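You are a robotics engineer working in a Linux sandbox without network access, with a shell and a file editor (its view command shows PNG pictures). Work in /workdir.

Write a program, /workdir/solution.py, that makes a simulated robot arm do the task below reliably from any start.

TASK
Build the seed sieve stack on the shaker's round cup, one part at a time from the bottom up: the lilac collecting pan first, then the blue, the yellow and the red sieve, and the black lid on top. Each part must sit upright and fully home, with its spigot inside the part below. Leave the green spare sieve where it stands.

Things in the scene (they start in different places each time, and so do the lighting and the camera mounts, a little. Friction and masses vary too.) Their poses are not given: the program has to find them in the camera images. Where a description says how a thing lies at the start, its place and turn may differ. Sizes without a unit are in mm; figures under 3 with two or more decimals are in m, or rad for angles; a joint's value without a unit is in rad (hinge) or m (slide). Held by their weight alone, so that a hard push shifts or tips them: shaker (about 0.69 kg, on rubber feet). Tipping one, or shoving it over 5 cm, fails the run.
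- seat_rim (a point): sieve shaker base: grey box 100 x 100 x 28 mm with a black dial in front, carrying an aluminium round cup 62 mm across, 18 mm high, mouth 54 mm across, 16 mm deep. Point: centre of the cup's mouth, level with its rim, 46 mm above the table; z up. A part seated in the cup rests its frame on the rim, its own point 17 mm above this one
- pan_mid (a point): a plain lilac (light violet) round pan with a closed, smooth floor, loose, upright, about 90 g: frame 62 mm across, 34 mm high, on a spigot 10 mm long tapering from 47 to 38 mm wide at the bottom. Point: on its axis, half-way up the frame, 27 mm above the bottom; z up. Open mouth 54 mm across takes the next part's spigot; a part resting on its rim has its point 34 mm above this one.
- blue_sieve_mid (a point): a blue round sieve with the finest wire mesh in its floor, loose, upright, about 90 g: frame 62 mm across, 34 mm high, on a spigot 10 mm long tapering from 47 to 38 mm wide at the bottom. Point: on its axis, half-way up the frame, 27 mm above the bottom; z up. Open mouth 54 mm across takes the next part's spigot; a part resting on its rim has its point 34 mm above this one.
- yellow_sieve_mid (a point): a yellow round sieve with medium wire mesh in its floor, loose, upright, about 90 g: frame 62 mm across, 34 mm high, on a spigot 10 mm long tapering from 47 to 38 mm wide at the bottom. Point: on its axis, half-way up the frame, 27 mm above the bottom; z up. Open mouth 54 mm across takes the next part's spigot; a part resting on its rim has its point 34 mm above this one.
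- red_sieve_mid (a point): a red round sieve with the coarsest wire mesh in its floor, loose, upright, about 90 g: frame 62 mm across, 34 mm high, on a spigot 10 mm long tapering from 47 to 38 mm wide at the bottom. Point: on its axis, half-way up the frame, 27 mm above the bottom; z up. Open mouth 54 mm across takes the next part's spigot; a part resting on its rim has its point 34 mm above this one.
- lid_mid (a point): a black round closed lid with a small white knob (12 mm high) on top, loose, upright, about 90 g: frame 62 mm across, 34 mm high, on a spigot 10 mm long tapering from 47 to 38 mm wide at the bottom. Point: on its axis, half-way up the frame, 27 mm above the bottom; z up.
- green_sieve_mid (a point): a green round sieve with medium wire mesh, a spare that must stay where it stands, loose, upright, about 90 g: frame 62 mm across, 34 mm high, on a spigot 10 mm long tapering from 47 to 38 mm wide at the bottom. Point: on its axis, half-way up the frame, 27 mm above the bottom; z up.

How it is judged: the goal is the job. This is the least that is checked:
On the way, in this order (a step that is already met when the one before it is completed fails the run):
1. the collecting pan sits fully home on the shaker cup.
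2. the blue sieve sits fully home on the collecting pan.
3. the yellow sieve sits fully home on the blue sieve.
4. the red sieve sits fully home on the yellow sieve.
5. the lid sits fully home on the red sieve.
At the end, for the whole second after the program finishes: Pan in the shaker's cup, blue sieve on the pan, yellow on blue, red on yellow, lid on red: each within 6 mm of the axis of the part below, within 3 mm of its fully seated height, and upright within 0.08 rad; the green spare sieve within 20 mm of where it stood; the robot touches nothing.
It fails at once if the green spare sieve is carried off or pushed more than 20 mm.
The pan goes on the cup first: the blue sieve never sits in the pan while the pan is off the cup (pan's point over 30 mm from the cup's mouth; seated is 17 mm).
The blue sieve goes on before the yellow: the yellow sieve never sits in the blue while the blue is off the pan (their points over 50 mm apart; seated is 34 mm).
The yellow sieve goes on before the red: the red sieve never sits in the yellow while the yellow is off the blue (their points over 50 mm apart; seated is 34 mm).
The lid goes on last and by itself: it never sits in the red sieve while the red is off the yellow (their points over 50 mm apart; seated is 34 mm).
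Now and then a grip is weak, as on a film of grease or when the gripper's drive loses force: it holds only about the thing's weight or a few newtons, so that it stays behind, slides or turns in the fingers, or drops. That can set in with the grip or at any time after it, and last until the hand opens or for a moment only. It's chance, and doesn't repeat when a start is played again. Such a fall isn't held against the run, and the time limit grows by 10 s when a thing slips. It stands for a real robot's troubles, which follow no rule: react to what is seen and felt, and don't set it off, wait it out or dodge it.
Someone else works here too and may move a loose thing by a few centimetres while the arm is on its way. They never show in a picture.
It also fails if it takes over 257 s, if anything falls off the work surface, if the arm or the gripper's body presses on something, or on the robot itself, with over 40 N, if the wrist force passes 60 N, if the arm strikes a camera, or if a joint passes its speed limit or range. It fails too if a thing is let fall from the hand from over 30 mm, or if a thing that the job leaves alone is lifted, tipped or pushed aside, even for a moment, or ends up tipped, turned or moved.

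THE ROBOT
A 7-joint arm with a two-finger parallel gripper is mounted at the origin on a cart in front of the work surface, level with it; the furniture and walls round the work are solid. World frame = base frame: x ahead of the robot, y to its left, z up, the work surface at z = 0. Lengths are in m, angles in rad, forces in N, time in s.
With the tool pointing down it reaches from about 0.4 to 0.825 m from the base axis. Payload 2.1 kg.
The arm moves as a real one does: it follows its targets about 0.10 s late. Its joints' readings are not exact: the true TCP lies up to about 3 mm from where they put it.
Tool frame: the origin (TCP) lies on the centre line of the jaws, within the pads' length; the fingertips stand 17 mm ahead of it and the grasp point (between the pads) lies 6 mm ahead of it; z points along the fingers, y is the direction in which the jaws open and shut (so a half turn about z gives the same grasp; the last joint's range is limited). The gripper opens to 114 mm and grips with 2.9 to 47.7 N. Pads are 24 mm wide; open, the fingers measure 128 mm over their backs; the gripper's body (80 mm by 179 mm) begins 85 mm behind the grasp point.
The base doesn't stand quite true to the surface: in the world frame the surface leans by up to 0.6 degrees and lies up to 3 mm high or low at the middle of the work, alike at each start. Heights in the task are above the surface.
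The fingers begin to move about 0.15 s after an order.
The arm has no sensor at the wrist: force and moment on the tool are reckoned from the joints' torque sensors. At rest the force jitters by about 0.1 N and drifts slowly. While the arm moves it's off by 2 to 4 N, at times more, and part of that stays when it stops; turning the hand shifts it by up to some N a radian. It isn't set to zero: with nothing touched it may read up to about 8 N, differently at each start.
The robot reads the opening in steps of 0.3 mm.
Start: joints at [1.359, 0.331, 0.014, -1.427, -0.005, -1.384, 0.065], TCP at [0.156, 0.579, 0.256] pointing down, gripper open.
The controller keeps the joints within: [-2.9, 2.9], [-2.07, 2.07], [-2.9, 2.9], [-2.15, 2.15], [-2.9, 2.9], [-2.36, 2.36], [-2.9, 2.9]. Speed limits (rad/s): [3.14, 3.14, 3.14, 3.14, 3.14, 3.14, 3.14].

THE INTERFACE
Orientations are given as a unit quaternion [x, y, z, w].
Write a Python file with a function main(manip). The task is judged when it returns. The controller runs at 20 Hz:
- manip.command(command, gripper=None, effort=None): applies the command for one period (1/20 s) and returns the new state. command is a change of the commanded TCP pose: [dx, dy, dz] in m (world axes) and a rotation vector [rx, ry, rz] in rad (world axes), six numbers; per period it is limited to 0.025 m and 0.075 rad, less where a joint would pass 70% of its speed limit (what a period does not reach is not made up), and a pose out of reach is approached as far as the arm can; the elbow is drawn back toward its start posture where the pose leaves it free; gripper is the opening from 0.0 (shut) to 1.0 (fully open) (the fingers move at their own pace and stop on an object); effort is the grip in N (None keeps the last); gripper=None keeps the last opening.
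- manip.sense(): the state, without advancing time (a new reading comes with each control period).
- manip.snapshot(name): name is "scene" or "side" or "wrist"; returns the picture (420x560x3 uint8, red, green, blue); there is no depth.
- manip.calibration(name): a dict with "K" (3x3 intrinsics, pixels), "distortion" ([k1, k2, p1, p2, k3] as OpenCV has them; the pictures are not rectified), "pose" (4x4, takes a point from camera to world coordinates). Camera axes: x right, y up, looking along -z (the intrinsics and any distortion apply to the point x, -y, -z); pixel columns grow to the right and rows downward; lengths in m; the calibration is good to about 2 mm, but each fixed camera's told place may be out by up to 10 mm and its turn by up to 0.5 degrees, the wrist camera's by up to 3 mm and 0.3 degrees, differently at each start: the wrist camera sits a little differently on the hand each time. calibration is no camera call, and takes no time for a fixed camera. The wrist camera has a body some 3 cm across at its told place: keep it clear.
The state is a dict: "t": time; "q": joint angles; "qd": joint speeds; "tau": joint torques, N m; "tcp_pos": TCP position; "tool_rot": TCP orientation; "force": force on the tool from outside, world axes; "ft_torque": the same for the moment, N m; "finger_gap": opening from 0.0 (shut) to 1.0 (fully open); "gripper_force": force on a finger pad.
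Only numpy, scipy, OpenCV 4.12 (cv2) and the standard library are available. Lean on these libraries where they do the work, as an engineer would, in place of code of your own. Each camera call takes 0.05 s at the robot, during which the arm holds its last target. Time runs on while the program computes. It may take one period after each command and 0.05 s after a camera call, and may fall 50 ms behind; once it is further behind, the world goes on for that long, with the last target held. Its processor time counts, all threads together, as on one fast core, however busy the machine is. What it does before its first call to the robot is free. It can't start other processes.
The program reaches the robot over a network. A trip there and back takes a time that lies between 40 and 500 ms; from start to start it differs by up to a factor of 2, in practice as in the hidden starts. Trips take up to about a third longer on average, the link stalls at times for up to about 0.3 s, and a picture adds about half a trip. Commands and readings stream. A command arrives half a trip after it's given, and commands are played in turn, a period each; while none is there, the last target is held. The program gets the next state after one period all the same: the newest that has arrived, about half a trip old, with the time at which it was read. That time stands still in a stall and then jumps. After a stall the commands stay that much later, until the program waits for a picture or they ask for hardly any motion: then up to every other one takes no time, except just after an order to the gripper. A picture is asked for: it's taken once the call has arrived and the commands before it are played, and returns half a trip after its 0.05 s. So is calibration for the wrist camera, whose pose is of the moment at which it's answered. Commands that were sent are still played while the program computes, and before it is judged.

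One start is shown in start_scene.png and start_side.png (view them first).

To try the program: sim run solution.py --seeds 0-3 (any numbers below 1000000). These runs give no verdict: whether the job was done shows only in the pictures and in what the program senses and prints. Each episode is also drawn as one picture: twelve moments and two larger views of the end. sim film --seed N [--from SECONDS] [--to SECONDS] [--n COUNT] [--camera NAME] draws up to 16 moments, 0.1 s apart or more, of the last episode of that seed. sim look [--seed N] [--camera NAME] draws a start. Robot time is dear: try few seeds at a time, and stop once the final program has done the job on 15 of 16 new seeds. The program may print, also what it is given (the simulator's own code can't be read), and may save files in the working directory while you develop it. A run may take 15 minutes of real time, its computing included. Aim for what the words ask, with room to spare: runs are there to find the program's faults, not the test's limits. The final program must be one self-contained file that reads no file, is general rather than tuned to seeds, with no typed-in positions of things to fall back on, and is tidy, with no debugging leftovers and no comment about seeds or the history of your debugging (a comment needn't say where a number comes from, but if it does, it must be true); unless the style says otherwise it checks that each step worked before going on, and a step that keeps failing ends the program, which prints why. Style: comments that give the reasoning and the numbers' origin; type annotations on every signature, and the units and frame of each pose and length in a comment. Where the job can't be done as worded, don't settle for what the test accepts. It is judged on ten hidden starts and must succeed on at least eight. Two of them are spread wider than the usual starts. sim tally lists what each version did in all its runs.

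View /workdir/start_scene.png

View /workdir/start_side.png

```bash
cd /workdir; ls -la; sim --help; sim run --help; sim look --help; sim film --help; python3 -V; nproc
```

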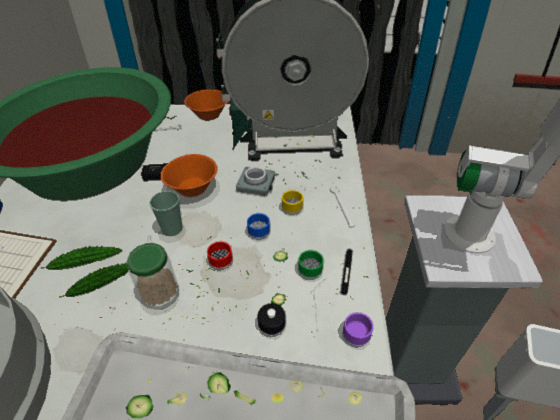

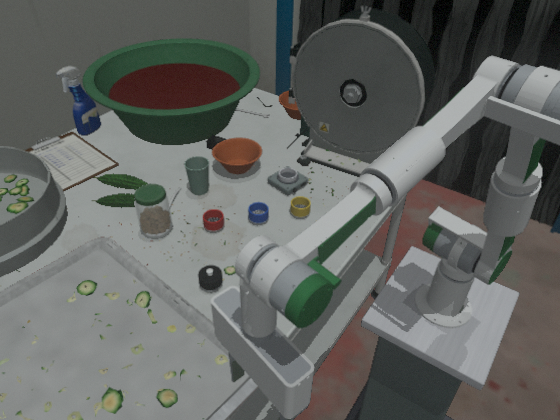

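```text
total 752
drwxr-xr-x  3 agent agent   4096 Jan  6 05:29 .
drwxr-xr-x 23 root  root    4096 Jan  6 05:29 ..
drwxr-xr-x  2 agent agent   4096 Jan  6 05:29 pics
-rw-r--r--  1 agent agent 396406 Jan  1  1970 start_scene.png
-rw-r--r--  1 agent agent 358425 Jan  1  1970 start_side.png
usage: sim [-h] {run,look,film,tally} ...

positional arguments:
  {run,look,film,tally}

options:
  -h, --help            show this help message and exit
usage: sim run [-h] [--seeds SEEDS] [--film] program

positional arguments:
  program

options:
  -h, --help     show this help message and exit
  --seeds SEEDS
  --film
usage: sim look [-h] [--seed SEED] [--camera CAMERA]

options:
  -h, --help       show this help message and exit
  --seed SEED
  --camera CAMERA
usage: sim film [-h] [--seed SEED] [--from START] [--to STOP] [--n N]
                [--camera CAMERA]

options:
  -h, --help       show this help message and exit
  --seed SEED
  --from START
  --to STOP
  --n N
  --camera CAMERA
Python 3.13.15
4
```

```bash
cd /workdir; for s in 1 2 3 4 5 6; do sim look --seed $s --camera scene; done; sim look --seed 1 --camera wrist; sim look --seed 1; ls pics; sim tally
```

```text
picture: /workdir/pics/look_1.png
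picture: /workdir/pics/look_2.png
picture: /workdir/pics/look_3.png
picture: /workdir/pics/look_4.png
picture: /workdir/pics/look_5.png
picture: /workdir/pics/look_6.png
picture: /workdir/pics/look_7.png
picture: /workdir/pics/look_8.png
look_1.png
look_2.png
look_3.png
look_4.png
look_5.png
look_6.png
look_7.png
look_8.png
no runs yet
```

```bash
cd /workdir; python3 -c "
import cv2,numpy as np
I=[cv2.imread(f'pics/look_{i}.png') for i in range(1,9)]
print([i.shape for i in I])
cv2.imwrite('m.png',np.vstack([np.hstack(I[:3]),np.hstack(I[3:6])]))"
```

View /workdir/m.png

View /workdir/pics/look_7.png

```text
[(420, 560, 3), (420, 560, 3), (420, 560, 3), (420, 560, 3), (420, 560, 3), (420, 560, 3), (420, 560, 3), (420, 560, 3)]
```

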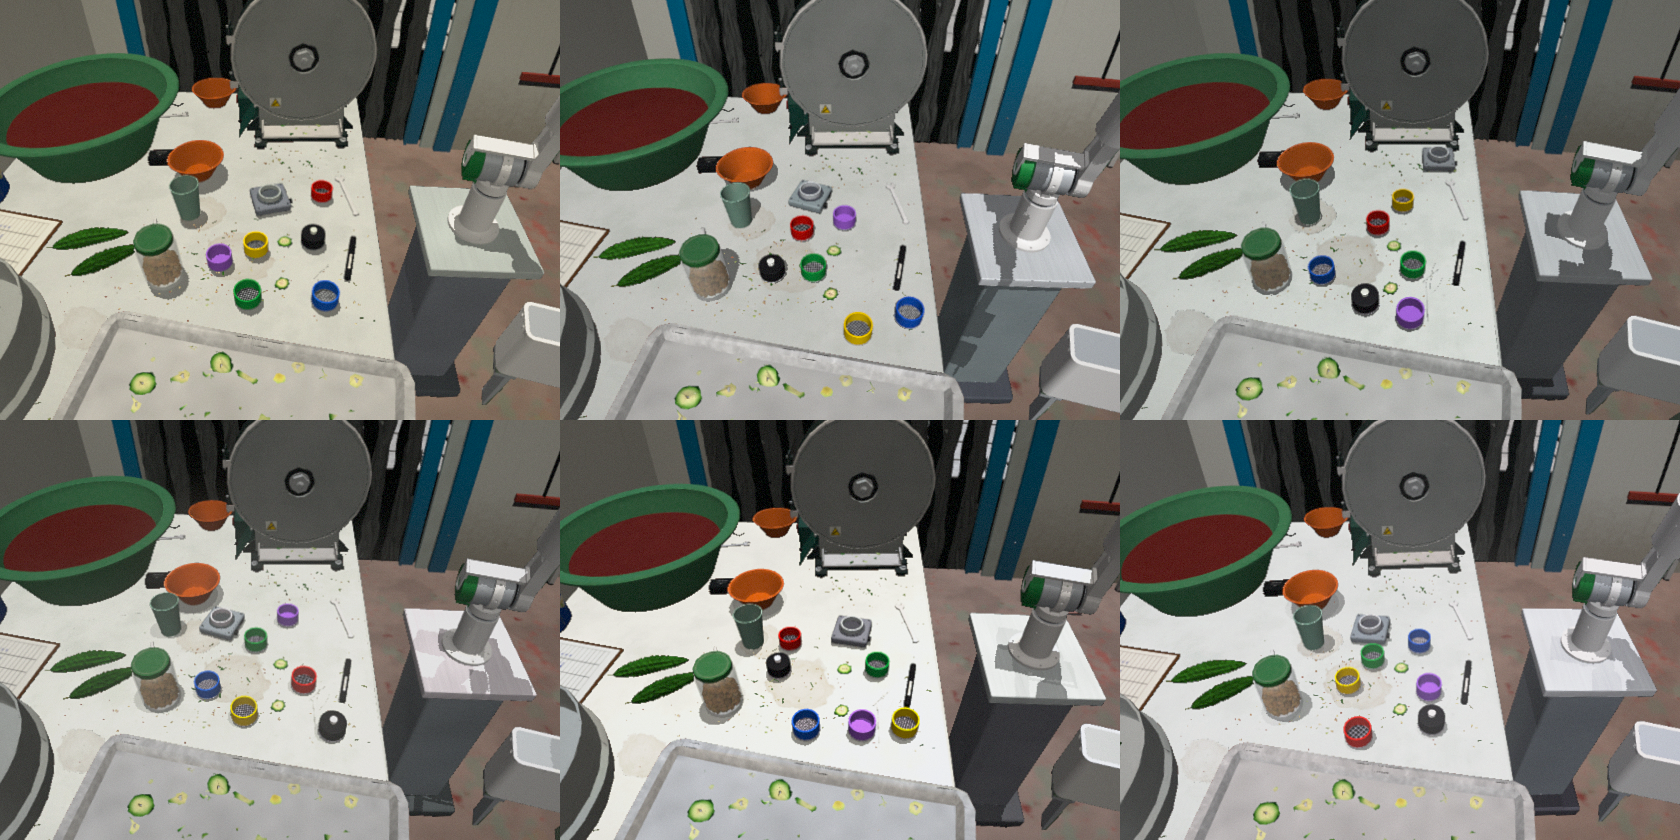

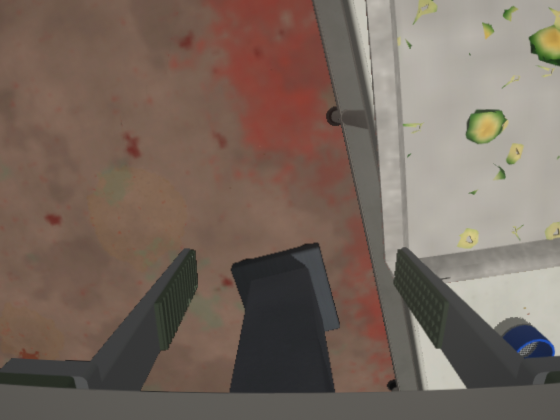

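```bash
cd /workdir; mkdir -p d; cat > probe0.py <<'E'
import numpy as np, pickle
def main(m):
    np.set_printoptions(precision=4,suppress=True)
    s=m.sense(); print(s)
    out={}
    for n in ('scene','side','wrist'):
        c=m.calibration(n); print(n,c); out[n]=(m.snapshot(n),c); print(m.sense()['t'])
    out['s']=m.sense()
    pickle.dump(out,open('d/p0.pkl','wb'))
E
sim run probe0.py --seeds 1; ls d
```

```text
seed 1: ran (4.29 s)
  peaks (forces smoothed over 0.04 s; joint_speed as a share of its limit): {'wrist_N': 0.27, 'joint_speed': 0.01}
  printed:
    {'t': 0.0, 'q': array([ 1.3582,  0.3347,  0.0172, -1.4315, -0.0003, -1.3803,  0.0648]), 'qd': array([-0.0113,  0.0032,  0.0021, -0.0012,  0.0018,  0.0042, -0.0003]), 'tau': array([  0.6282, -19.1471,  -0.2465,  11.3198,  -0.338 ,   0.5756,
            -0.0489]), 'tcp_pos': array([0.1533, 0.5797, 0.2509]), 'tool_rot': array([ 0.7932,  0.609 , -0.0036, -0.0004]), 'force': array([-0.3229, -3.1527, -0.7548]), 'ft_torque': array([-0.134 ,  0.0362, -0.1146]), 'gripper_force': 0.0, 'finger_gap': 1.0000176149374669}
    scene {'K': array([[398.7059,   0.    , 278.2398],
           [  0.    , 398.7059, 207.0122],
           [  0.    ,   0.    ,   1.    ]]), 'distortion': array([-0.1049,  0.    ,  0.    ,  0.    ,  0.    ]), 'pose': array([[-0.9975,  0.0417, -0.0564,  0.4838],
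           [-0.0695, -0.6983,  0.7124,  0.769 ],
           [-0.0097,  0.7146,  0.6995,  0.7823],
           [ 0.    ,  0.    ,  0.    ,  1.    ]])}
    0.5833
    side {'K': array([[476.8571,   0.    , 277.195 ],
           [  0.    , 476.8571, 207.8053],
           [  0.    ,   0.    ,   1.    ]]), 'distortion': array([0.044, 0.   , 0.   , 0.   , 0.   ]), 'pose': array([[-0.8371,  0.347 , -0.4228, -0.0959],
           [-0.5469, -0.5473,  0.6336,  0.8923],
           [-0.0115,  0.7616,  0.6479,  0.9785],
           [ 0.    ,  0.    ,  0.    ,  1.    ]])}
    1.4
    wrist {'K': array([[339.4841,   0.    , 280.8898],
           [  0.    , 339.4841, 211.9992],
           [  0.    ,   0.    ,   1.    ]]), 'distortion': array([-0.0668,  0.    ,  0.    ,  0.    ,  0.    ]), 'pose': array([[ 0.9657,  0.2474,  0.0786,  0.1656],
           [-0.2595,  0.9275,  0.2691,  0.6623],
           [-0.0063, -0.2802,  0.9599,  0.411 ],
           [ 0.    ,  0.    ,  0.    ,  1.    ]])}
    2.7417
1 run
p0.pkl
```

```bash
cd /workdir; cat > top.py <<'E'
import numpy as np,cv2,pickle
def proj(c,P):
    T=c['pose'];p=(P-T[:3,3])@T[:3,:3]*[1,-1,-1]
    return cv2.projectPoints(p.reshape(-1,3),np.zeros(3),np.zeros(3),c['K'],c['distortion'])[0].reshape(P.shape[:-1]+(2,))
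if __name__=='__main__':
  d=pickle.load(open('d/p0.pkl','rb'))
  o=[]
  for n in('scene','side'):
    im,c=d[n]
    X,Y=np.meshgrid(np.arange(.2,1.1,.001),np.arange(.5,-.7,-.001))
    uv=proj(c,np.dstack([X,Y,0*X])).astype('f4')
    t=cv2.remap(im[...,::-1],uv[...,0],uv[...,1],cv2.INTER_CUBIC).copy()
    for k in range(12):
        cv2.line(t,(k*100,0),(k*100,1200),(255,255,0),1);cv2.line(t,(0,k*100),(900,k*100),(255,255,0),1)
        cv2.putText(t,'%.1f'%(.2+k/10),(k*100,12),0,.5,(0,0,255));cv2.putText(t,'%.1f'%(.5-k/10),(0,k*100),0,.5,(0,0,255))
    o.append(t)
  cv2.imwrite('m.png',np.hstack(o))
E
python3 top.py
```

View /workdir/m.png

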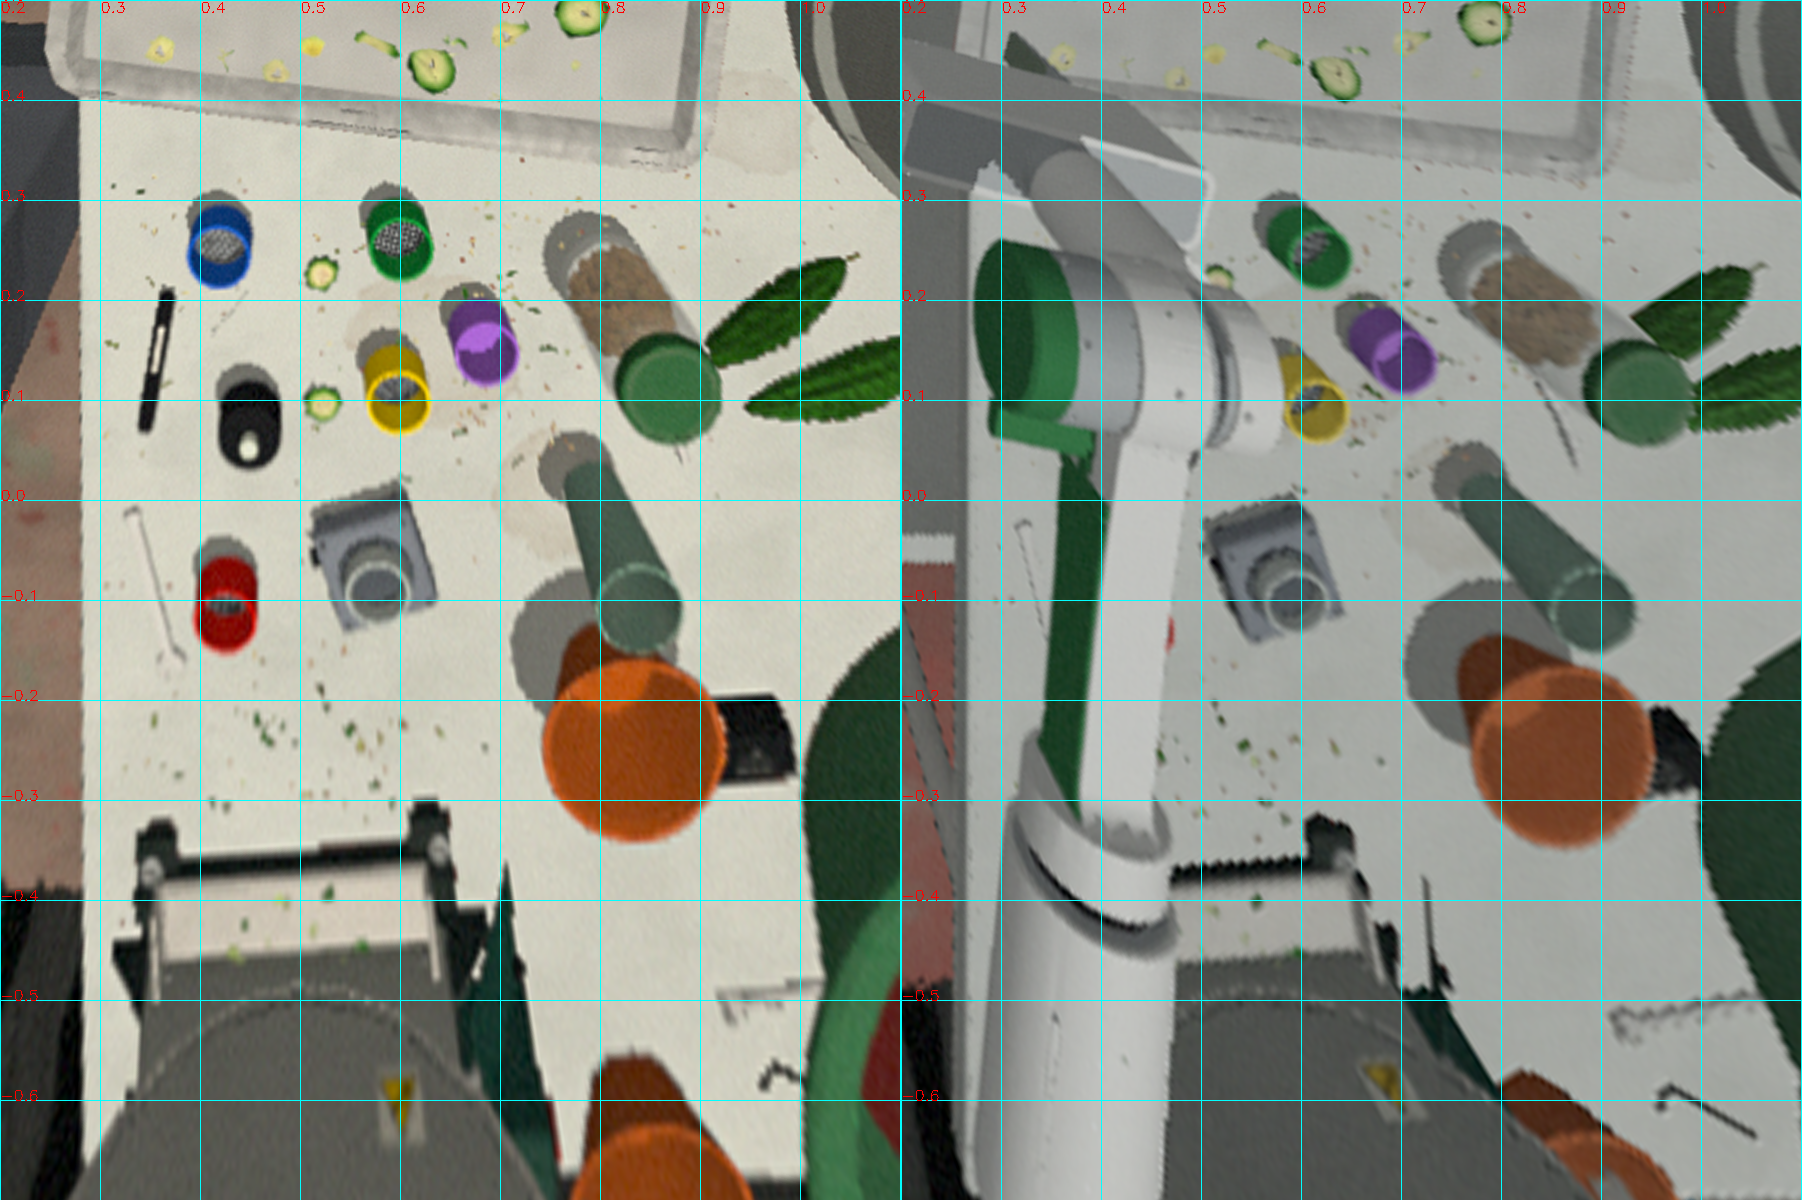

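```bash
cd /workdir; cat > probe1.py <<'E'
import numpy as np, pickle
from scipy.spatial.transform import Rotation as R
def down(y): return R.from_euler('z',y)*R.from_euler('x',np.pi)
def main(m):
    np.set_printoptions(precision=4,suppress=True,linewidth=200)
    s=m.sense(); st={'p':s['tcp_pos'].copy(),'r':R.from_quat(s['tool_rot'])}
    log=[];shots=[]
    def cmd(c,**k):
        s=m.command(c,**k); log.append((st['p'].copy(),s)); return s
    def wait(n,**k):
        for _ in range(n): s=cmd(np.zeros(6),**k)
        return s
    def go(p,y,v=.25):
        d=np.array(p)-st['p']; r=(down(y)*st['r'].inv()).as_rotvec()
        n=int(max(np.linalg.norm(d)/v,np.linalg.norm(r)/.9,.3)*1.5*20)
        u=np.linspace(0,1,n+1);u=np.diff(3*u*u-2*u**3)
        for k in u: st['p']=st['p']+d*k; cmd(np.r_[d*k,r*k])
        st['r']=down(y)
        s=wait(20)
        print('t',s['t'],p,'err',s['tcp_pos']-p,(R.from_quat(s['tool_rot'])*down(y).inv()).as_rotvec(),'F',s['force'],'q',s['q'])
    def shot(n='wrist'):
        im=m.snapshot(n);c=m.calibration(n);shots.append((n,im,c,m.sense()))
    shot('scene')
    go([.45,.4,.33],.6)
    go([.58,.15,.33],0);shot()
    go([.58,-.1,.33],0);shot();shot('scene');shot('side')
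    go([.51,-.055,.13],0);shot()
    go([.44,.10,.13],0);shot()
    go([.39,.10,.10],0);shot()
    go([.60,.135,.10],0);shot()
    go([.675,.185,.10],0);shot()
    go([.675,.185,.07],0);shot();shot('scene')
    go([.675,.185,.033],0,.05);shot()
    for i in range(30):
        s=cmd(np.zeros(6),gripper=0,effort=25); print(round(s['t'],2),round(s['finger_gap']*114,1),round(s['gripper_force'],1),s['force'])
    shot()
    go([.675,.185,.11],0,.1);shot()
    go([.51,-.055,.11],0);shot()
    go([.57,-.055,.11],0);shot();shot('scene')
    go([.675,.185,.11],0);go([.675,.185,.035],0,.1);wait(20,gripper=1)
    pickle.dump((log,shots),open('d/p1.pkl','wb'))
E
sim run probe1.py --seeds 1; python3 -c "
import pickle,cv2,numpy as np
l,s=pickle.load(open('d/p1.pkl','rb'))
I=[x[1][...,::-1] for x in s][1:]
I+= [I[0]*0]*(18-len(I))
cv2.imwrite('m.png',np.vstack([np.hstack(I[i:i+3]) for i in (0,3,6)]))
cv2.imwrite('m2.png',np.vstack([np.hstack(I[i:i+3]) for i in (9,12,15)]))"
```

View /workdir/m.png

View /workdir/m2.png

```text
seed 1: ran (57.93 s)
  peaks (forces smoothed over 0.04 s; joint_speed as a share of its limit): {'wrist_N': 2.12, 'joint_speed': 0.23}
  printed:
    t 3.6833 [0.45, 0.4, 0.33] err [0.0033 0.001  0.0043] [-0.0012 -0.0074 -0.001 ] F [-4.0068 -2.3094 -2.0823] q [ 0.8795  0.3464 -0.1299 -1.2407  0.038  -1.5527  0.1577]
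    t 6.325 [0.58, 0.15, 0.33] err [0.0035 0.0018 0.0043] [-0.0052 -0.0054  0.0011] F [-9.8009 -1.1989 -1.4182] q [ 0.4354  0.3489 -0.1661 -1.2411  0.05   -1.5523  0.2774]
    t 10.1833 [0.58, -0.1, 0.33] err [0.004  0.0017 0.0038] [-0.0049 -0.0045  0.0022] F [-6.4889 -2.6853 -0.1647] q [-0.0084  0.317  -0.1293 -1.2804  0.0359 -1.5416 -0.1343]
    t 15.3917 [0.51, -0.055, 0.13] err [0.0037 0.0006 0.0049] [-0.0047 -0.0088 -0.0004] F [-7.1659 -3.1088 -1.3181] q [ 0.0414  0.2609 -0.0854 -1.8103  0.0202 -1.0624 -0.0504]
    t 18.7583 [0.44, 0.1, 0.13] err [ 0.0019 -0.0006  0.005 ] [-0.0053 -0.0058 -0.0026] F [-6.2849 -2.8686 -1.2159] q [ 0.3145  0.1268 -0.0072 -1.9709 -0.0068 -1.04    0.3133]
    t 21.5583 [0.39, 0.1, 0.1] err [0.0037 0.0001 0.0047] [-0.0041 -0.0082 -0.002 ] F [-5.8325 -1.8285  0.1572] q [ 0.4043  0.0785 -0.0615 -2.1057 -0.0022 -0.9511  0.3463]
    t 25.1583 [0.6, 0.135, 0.1] err [0.0025 0.0009 0.0043] [-0.005  -0.0052  0.0004] F [-6.3078 -2.493  -0.5027] q [ 0.2958  0.4729 -0.0148 -1.5811  0.0005 -1.0841  0.282 ]
    t 28.0167 [0.675, 0.185, 0.1] err [ 0.0025 -0.0011  0.0049] [-0.0052 -0.0056 -0.0027] F [-7.3061 -1.7786  0.1404] q [ 0.2969  0.6265  0.0379 -1.3285 -0.0312 -1.1835  0.342 ]
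    t 30.8 [0.675, 0.185, 0.07] err [ 0.0026 -0.0003  0.0044] [-0.0052 -0.0051 -0.0017] F [-5.3835  0.4732  0.195 ] q [ 0.2948  0.653   0.0425 -1.3573 -0.0358 -1.1288  0.3455]
    t 35.0417 [0.675, 0.185, 0.033] err [ 0.0026 -0.0003  0.0047] [-0.0051 -0.0054 -0.0016] F [-7.1399 -2.0572  0.8942] q [ 0.2934  0.6883  0.0446 -1.3872 -0.04   -1.0635  0.3488]
    36.47 114.0 0.0 [-8.3742 -2.2985  1.0284]
    36.52 114.0 0.0 [-8.1519 -2.3305  0.5047]
    36.56 114.0 0.0 [-8.1188 -2.1259  0.4857]
    36.62 114.0 0.0 [-8.0708 -2.2584  0.5681]
    36.67 114.0 0.0 [-8.0017 -2.392   0.5856]
    36.73 114.0 0.0 [-7.9374 -2.2225  0.6771]
    36.77 114.0 0.0 [-7.9064 -2.3522  0.5605]
    36.82 114.0 0.0 [-7.9292 -2.3936  0.4861]
    36.88 114.0 0.0 [-7.9983 -2.4097  0.7258]
    36.92 114.0 0.0 [-7.8898 -2.5943  0.6217]
    36.98 114.0 0.0 [-7.9524 -2.628   0.7312]
    37.02 114.0 0.0 [-7.8481 -2.5479  0.8059]
    37.08 114.0 0.0 [-7.9802 -2.5703  0.9562]
    37.12 112.6 0.0 [-8.0137 -2.4662  0.6075]
    37.17 106.5 0.0 [-7.8477 -2.4777  0.5273]
    37.21 102.5 0.0 [-7.7698 -2.4874  0.429 ]
    37.27 93.9 0.0 [-7.8779 -2.4049  0.4827]
    37.32 88.2 0.0 [-7.9565 -2.4708  0.5078]
    37.35 83.9 0.0 [-7.7076 -2.517   0.2727]
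    37.42 74.7 0.0 [-7.7091 -2.1553 -0.1906]
    37.48 66.9 0.1 [-7.2201 -2.587   0.0508]
    37.52 61.7 24.7 [-7.1711 -1.9794 -0.2073]
    37.58 61.7 24.7 [-7.1498 -2.305  -0.2451]
    37.62 61.7 24.7 [-7.0532 -2.3238 -0.0369]
    37.67 61.7 24.7 [-7.1418 -2.1993 -0.1831]
    37.73 61.7 24.7 [-7.2898 -2.2252 -0.0923]
    37.77 61.7 24.7 [-7.1543 -2.2067 -0.1239]
    37.83 61.7 24.7 [-7.2206 -2.2013 -0.0018]
    37.88 61.7 24.7 [-7.3338 -2.2348 -0.2232]
    37.92 61.7 24.7 [-7.2084 -2.1586 -0.0816]
    t 41.4167 [0.675, 0.185, 0.11] err [ 0.0025 -0.0003  0.0045] [-0.0048 -0.0052 -0.0017] F [-6.747  -1.7767 -2.0208] q [ 0.2889  0.6174  0.0522 -1.3199 -0.0391 -1.2019  0.3471]
    t 45.4833 [0.51, -0.055, 0.11] err [ 0.0036 -0.0002  0.0046] [-0.005  -0.0084 -0.0012] F [-5.2721 -1.4431 -2.0364] q [ 0.0411  0.2834 -0.0872 -1.8327  0.0232 -1.018  -0.0535]
    t 48.2917 [0.57, -0.055, 0.11] err [ 0.0024 -0.0003  0.0047] [-0.0051 -0.0054 -0.0017] F [-6.4463 -1.0467 -0.2136] q [ 0.0082  0.3877 -0.048  -1.6847  0.0152 -1.064  -0.0418]
    t 52.9667 [0.675, 0.185, 0.11] err [ 0.0026 -0.0001  0.0047] [-0.005  -0.0055 -0.0018] F [-7.9602 -2.419  -0.3567] q [ 0.2782  0.6148  0.0695 -1.323  -0.05   -1.2018  0.3548]
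    t 55.0833 [0.675, 0.185, 0.035] err [ 0.0027 -0.0005  0.0048] [-0.0056 -0.0057 -0.0018] F [-5.2898 -1.4912 -2.3259] q [ 0.2867  0.6844  0.055  -1.388  -0.0478 -1.0668  0.3541]
seed 1 drawn, picture: /workdir/pics/film_2_1.png
1 run
```

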